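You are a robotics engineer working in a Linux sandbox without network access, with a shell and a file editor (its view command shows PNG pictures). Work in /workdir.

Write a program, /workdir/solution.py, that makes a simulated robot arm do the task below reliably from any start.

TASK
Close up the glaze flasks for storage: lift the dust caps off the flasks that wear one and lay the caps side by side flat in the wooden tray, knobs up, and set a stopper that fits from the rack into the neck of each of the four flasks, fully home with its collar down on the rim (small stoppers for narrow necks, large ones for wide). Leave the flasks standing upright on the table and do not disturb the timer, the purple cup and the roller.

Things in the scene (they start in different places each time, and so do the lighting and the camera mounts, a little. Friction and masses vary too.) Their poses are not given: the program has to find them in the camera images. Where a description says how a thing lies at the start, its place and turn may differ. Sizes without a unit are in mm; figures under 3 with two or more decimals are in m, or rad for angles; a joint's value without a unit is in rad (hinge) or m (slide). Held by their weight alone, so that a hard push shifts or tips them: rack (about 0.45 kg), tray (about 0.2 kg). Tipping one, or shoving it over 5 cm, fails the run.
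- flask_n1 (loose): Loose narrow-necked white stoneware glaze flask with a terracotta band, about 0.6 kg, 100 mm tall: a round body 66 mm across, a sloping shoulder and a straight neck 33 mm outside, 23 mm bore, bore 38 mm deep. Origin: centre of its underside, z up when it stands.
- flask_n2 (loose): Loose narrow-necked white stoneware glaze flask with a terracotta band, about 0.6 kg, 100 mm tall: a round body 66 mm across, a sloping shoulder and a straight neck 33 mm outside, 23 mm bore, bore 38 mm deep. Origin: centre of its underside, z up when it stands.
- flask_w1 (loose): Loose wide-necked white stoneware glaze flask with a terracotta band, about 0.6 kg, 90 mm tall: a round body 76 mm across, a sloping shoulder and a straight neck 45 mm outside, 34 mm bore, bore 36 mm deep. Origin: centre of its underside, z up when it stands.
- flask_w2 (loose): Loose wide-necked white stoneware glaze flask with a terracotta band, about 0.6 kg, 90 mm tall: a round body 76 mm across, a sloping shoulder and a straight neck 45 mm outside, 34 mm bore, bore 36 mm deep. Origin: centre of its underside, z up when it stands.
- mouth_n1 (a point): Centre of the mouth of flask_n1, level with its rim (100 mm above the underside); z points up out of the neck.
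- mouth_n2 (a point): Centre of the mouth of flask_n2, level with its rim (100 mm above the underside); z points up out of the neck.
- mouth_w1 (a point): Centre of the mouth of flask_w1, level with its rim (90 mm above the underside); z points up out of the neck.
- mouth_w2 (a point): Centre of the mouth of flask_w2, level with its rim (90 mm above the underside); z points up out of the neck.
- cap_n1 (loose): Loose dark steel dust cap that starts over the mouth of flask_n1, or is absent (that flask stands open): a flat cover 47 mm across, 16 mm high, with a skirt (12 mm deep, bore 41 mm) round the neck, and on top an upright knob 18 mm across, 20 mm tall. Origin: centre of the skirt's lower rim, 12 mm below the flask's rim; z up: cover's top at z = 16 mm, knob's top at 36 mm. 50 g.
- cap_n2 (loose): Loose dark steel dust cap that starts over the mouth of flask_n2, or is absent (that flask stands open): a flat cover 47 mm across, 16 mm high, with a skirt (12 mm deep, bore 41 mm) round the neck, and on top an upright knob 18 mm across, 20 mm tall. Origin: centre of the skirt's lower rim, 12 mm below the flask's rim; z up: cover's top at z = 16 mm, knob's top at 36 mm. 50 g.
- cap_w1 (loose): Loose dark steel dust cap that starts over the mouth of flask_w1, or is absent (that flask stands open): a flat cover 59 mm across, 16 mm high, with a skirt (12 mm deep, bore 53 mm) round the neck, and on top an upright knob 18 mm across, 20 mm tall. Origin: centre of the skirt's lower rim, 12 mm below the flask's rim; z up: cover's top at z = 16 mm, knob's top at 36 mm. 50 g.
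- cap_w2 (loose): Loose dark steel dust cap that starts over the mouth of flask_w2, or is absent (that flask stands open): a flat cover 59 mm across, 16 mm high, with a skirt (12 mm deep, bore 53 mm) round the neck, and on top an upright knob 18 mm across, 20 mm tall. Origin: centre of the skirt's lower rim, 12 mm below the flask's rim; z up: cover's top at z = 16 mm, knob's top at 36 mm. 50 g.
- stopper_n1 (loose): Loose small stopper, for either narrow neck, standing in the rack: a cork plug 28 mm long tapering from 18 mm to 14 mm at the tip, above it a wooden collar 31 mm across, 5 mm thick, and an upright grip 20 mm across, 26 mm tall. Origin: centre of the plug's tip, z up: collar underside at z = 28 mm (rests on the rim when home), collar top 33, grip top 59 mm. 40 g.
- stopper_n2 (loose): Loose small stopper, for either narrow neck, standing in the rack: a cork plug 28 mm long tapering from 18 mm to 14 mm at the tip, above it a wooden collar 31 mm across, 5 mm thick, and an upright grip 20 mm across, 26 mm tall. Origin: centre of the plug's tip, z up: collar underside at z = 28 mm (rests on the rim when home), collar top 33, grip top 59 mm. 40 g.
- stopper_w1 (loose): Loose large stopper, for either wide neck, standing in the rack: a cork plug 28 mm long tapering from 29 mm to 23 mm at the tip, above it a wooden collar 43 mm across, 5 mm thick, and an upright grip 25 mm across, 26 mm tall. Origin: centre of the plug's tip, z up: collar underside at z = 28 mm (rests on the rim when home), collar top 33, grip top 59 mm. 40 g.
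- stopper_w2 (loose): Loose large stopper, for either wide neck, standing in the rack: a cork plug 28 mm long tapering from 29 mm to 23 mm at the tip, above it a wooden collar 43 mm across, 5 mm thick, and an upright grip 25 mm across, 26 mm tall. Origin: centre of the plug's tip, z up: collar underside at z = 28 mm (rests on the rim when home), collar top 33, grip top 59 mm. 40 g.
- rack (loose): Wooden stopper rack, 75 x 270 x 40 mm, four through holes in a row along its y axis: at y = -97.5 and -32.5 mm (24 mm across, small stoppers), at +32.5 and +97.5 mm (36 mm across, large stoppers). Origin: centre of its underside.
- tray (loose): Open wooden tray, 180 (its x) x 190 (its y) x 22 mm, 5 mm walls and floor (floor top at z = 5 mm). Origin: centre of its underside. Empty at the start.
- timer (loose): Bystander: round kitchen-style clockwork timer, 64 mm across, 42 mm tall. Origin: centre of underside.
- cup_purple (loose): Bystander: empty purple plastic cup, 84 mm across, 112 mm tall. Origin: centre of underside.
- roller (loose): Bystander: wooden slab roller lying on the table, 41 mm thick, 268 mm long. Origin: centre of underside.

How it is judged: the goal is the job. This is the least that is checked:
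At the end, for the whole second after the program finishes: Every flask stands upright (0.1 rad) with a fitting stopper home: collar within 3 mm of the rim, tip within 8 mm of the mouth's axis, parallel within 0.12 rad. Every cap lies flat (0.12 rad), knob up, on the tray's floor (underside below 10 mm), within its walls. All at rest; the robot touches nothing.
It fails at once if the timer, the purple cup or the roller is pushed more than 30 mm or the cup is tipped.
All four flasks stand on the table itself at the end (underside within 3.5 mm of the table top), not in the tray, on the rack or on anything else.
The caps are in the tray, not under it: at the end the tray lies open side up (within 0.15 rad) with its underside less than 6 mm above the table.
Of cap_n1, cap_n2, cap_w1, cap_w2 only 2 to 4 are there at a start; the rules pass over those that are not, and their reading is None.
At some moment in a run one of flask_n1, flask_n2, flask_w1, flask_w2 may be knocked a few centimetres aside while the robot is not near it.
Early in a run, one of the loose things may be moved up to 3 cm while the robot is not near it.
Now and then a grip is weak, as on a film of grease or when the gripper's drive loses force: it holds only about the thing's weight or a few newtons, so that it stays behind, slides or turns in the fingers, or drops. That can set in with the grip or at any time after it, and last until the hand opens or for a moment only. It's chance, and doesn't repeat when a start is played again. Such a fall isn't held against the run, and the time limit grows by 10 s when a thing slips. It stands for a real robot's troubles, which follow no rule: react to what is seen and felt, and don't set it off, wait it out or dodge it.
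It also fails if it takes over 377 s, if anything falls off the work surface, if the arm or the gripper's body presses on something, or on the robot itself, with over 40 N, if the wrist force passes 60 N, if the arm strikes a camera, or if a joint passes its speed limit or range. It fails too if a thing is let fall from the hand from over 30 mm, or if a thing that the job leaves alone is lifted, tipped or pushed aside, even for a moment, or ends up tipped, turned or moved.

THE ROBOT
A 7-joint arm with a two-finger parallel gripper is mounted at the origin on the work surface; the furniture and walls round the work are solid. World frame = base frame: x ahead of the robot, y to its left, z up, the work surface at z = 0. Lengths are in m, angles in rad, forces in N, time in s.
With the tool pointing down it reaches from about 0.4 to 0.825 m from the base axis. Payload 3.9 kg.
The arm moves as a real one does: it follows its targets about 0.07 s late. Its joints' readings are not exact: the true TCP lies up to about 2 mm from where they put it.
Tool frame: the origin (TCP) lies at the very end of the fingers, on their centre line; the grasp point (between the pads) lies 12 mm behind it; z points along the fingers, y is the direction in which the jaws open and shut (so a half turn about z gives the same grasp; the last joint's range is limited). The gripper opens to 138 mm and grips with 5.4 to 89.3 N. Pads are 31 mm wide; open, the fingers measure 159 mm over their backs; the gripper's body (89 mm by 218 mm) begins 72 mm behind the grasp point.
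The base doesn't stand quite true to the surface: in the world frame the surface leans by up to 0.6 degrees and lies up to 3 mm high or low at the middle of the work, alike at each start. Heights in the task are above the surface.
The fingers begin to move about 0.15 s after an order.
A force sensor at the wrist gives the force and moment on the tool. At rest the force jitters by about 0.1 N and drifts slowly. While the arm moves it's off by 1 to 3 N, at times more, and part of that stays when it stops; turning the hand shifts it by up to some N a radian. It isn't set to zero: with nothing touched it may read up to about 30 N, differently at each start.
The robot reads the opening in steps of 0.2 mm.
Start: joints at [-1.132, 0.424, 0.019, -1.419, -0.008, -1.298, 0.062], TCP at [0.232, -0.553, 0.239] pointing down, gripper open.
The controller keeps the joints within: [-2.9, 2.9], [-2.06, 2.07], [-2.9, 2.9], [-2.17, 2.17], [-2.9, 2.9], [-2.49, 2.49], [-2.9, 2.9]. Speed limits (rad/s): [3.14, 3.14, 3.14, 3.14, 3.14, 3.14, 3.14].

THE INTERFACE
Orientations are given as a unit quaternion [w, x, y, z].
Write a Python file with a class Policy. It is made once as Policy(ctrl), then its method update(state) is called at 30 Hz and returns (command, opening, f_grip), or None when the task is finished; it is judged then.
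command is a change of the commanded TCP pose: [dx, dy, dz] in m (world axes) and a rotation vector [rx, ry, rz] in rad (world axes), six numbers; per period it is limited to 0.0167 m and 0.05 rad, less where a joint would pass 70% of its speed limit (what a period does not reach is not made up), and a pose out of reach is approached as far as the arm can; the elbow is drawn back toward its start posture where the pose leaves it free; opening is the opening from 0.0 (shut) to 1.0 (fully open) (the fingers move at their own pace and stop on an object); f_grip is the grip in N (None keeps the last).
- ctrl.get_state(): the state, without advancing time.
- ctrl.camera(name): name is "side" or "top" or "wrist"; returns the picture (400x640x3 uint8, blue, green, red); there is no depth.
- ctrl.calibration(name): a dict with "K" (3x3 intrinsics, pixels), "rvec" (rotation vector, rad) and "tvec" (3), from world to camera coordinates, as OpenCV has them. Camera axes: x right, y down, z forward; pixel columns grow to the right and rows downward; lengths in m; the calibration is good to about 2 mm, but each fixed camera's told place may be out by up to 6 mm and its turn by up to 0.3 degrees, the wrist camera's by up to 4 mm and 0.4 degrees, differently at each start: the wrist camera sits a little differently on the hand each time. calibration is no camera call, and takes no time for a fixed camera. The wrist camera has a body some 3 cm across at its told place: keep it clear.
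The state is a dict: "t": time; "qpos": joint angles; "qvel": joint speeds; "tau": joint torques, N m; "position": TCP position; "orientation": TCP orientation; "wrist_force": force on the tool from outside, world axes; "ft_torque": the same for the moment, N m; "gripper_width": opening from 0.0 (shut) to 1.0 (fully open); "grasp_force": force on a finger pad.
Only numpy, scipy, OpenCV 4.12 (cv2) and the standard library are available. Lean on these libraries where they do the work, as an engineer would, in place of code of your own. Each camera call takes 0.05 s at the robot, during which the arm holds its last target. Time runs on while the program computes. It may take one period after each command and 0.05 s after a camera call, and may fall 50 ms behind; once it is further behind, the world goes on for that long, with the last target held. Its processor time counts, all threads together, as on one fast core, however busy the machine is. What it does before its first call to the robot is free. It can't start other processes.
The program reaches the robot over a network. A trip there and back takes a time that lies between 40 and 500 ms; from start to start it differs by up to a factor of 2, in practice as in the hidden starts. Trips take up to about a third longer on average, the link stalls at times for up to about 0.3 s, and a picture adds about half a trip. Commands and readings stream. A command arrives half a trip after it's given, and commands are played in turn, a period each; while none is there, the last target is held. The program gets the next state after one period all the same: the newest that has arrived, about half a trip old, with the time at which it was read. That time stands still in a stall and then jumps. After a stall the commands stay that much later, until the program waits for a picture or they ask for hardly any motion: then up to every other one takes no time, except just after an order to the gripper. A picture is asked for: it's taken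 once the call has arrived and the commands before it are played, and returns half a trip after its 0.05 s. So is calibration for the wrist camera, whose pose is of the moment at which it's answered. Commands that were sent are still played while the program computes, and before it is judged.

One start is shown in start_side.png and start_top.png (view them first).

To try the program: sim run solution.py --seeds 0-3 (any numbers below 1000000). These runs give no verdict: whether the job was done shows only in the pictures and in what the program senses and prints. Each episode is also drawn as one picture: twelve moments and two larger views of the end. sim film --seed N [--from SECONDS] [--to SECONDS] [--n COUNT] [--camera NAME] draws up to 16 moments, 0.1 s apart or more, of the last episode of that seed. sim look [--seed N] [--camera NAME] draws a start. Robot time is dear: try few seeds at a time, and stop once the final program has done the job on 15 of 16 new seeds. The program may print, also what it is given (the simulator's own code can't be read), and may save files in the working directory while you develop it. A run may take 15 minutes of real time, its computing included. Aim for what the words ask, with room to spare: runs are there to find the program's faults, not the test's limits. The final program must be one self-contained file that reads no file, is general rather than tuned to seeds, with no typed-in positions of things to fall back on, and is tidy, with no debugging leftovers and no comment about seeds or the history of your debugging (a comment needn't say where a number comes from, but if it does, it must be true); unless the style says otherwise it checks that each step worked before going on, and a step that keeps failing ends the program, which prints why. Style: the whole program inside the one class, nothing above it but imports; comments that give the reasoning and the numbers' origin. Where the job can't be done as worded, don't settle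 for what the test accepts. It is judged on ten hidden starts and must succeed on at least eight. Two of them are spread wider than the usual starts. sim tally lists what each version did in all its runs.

View /workdir/start_side.png

View /workdir/start_top.png

```bash
cd /workdir; ls -la; sim --help; sim run --help; sim look --help; nproc; python3 -V
```

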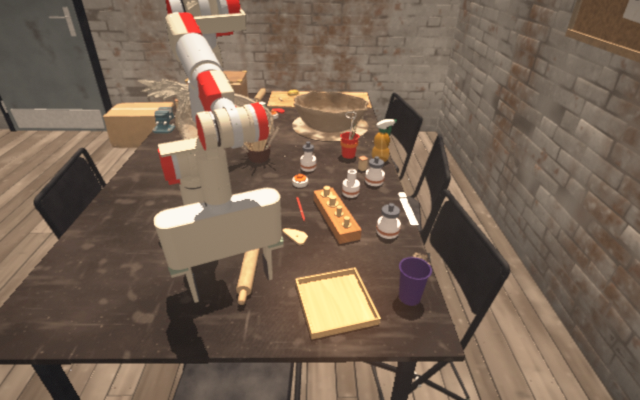

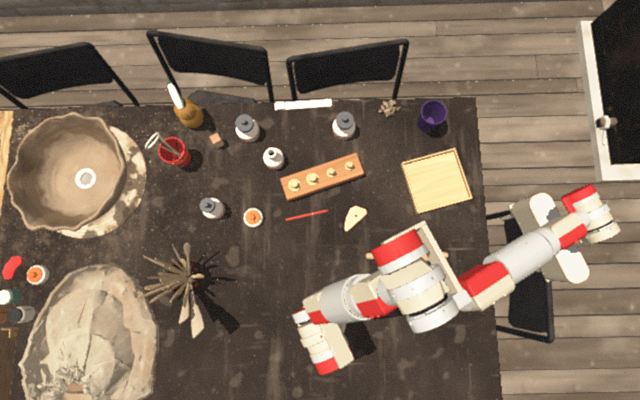

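```text
total 800
drwxr-xr-x  3 agent agent   4096 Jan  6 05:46 .
drwxr-xr-x 23 root  root    4096 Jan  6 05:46 ..
drwxr-xr-x  2 agent agent   4096 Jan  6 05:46 pics
-rw-r--r--  1 agent agent 344132 Jan  1  1970 start_side.png
-rw-r--r--  1 agent agent 457809 Jan  1  1970 start_top.png
usage: sim [-h] {run,look,film,tally} ...

positional arguments:
  {run,look,film,tally}

options:
  -h, --help            show this help message and exit
usage: sim run [-h] [--seeds SEEDS] [--film] program

positional arguments:
  program

options:
  -h, --help     show this help message and exit
  --seeds SEEDS
  --film
usage: sim look [-h] [--seed SEED] [--camera CAMERA]

options:
  -h, --help       show this help message and exit
  --seed SEED
  --camera CAMERA
4
Python 3.13.15
```

```bash
cd /workdir; sim film --help; sim tally; for s in 0 1 2 3 4 5; do sim look --seed $s; done; sim look --seed 0 --camera wrist; ls -la pics; python3 -c "import cv2,scipy,numpy;print(cv2.__version__,scipy.__version__,numpy.__version__)"; pip list 2>/dev/null
```

```text
usage: sim film [-h] [--seed SEED] [--from START] [--to STOP] [--n N]
                [--camera CAMERA]

options:
  -h, --help       show this help message and exit
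  --seed SEED
  --from START
  --to STOP
  --n N
  --camera CAMERA
no runs yet
picture: /workdir/pics/look_1.png
picture: /workdir/pics/look_2.png
picture: /workdir/pics/look_3.png
picture: /workdir/pics/look_4.png
picture: /workdir/pics/look_5.png
picture: /workdir/pics/look_6.png
picture: /workdir/pics/look_7.png
total 2472
drwxr-xr-x 2 agent agent   4096 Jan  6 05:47 .
drwxr-xr-x 3 agent agent   4096 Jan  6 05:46 ..
-rw-r--r-- 1 agent agent 350937 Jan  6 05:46 look_1.png
-rw-r--r-- 1 agent agent 354562 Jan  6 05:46 look_2.png
-rw-r--r-- 1 agent agent 360165 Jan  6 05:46 look_3.png
-rw-r--r-- 1 agent agent 351004 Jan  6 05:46 look_4.png
-rw-r--r-- 1 agent agent 348538 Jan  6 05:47 look_5.png
-rw-r--r-- 1 agent agent 367508 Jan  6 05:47 look_6.png
-rw-r--r-- 1 agent agent 379230 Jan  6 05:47 look_7.png
4.12.0 1.16.1 2.3.5
```

```bash
cd /workdir; for s in 0 1 2 3 4 5; do sim look --seed $s --camera top; done; python3 -c "
import cv2,numpy as np
for n,r in (('a',range(1,7)),('b',range(8,14))):
    I=[cv2.imread(f'pics/look_{i}.png') for i in r]; print(I[0].shape)
    cv2.imwrite(f'/tmp/{n}.png',np.vstack([np.hstack(I[i:i+2]) for i in (0,2,4)]))
"
```

View /tmp/a.png

View /tmp/b.png

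View /workdir/pics/look_7.png

```text
picture: /workdir/pics/look_8.png
picture: /workdir/pics/look_9.png
picture: /workdir/pics/look_10.png
picture: /workdir/pics/look_11.png
picture: /workdir/pics/look_12.png
picture: /workdir/pics/look_13.png
(400, 640, 3)
(400, 640, 3)
```

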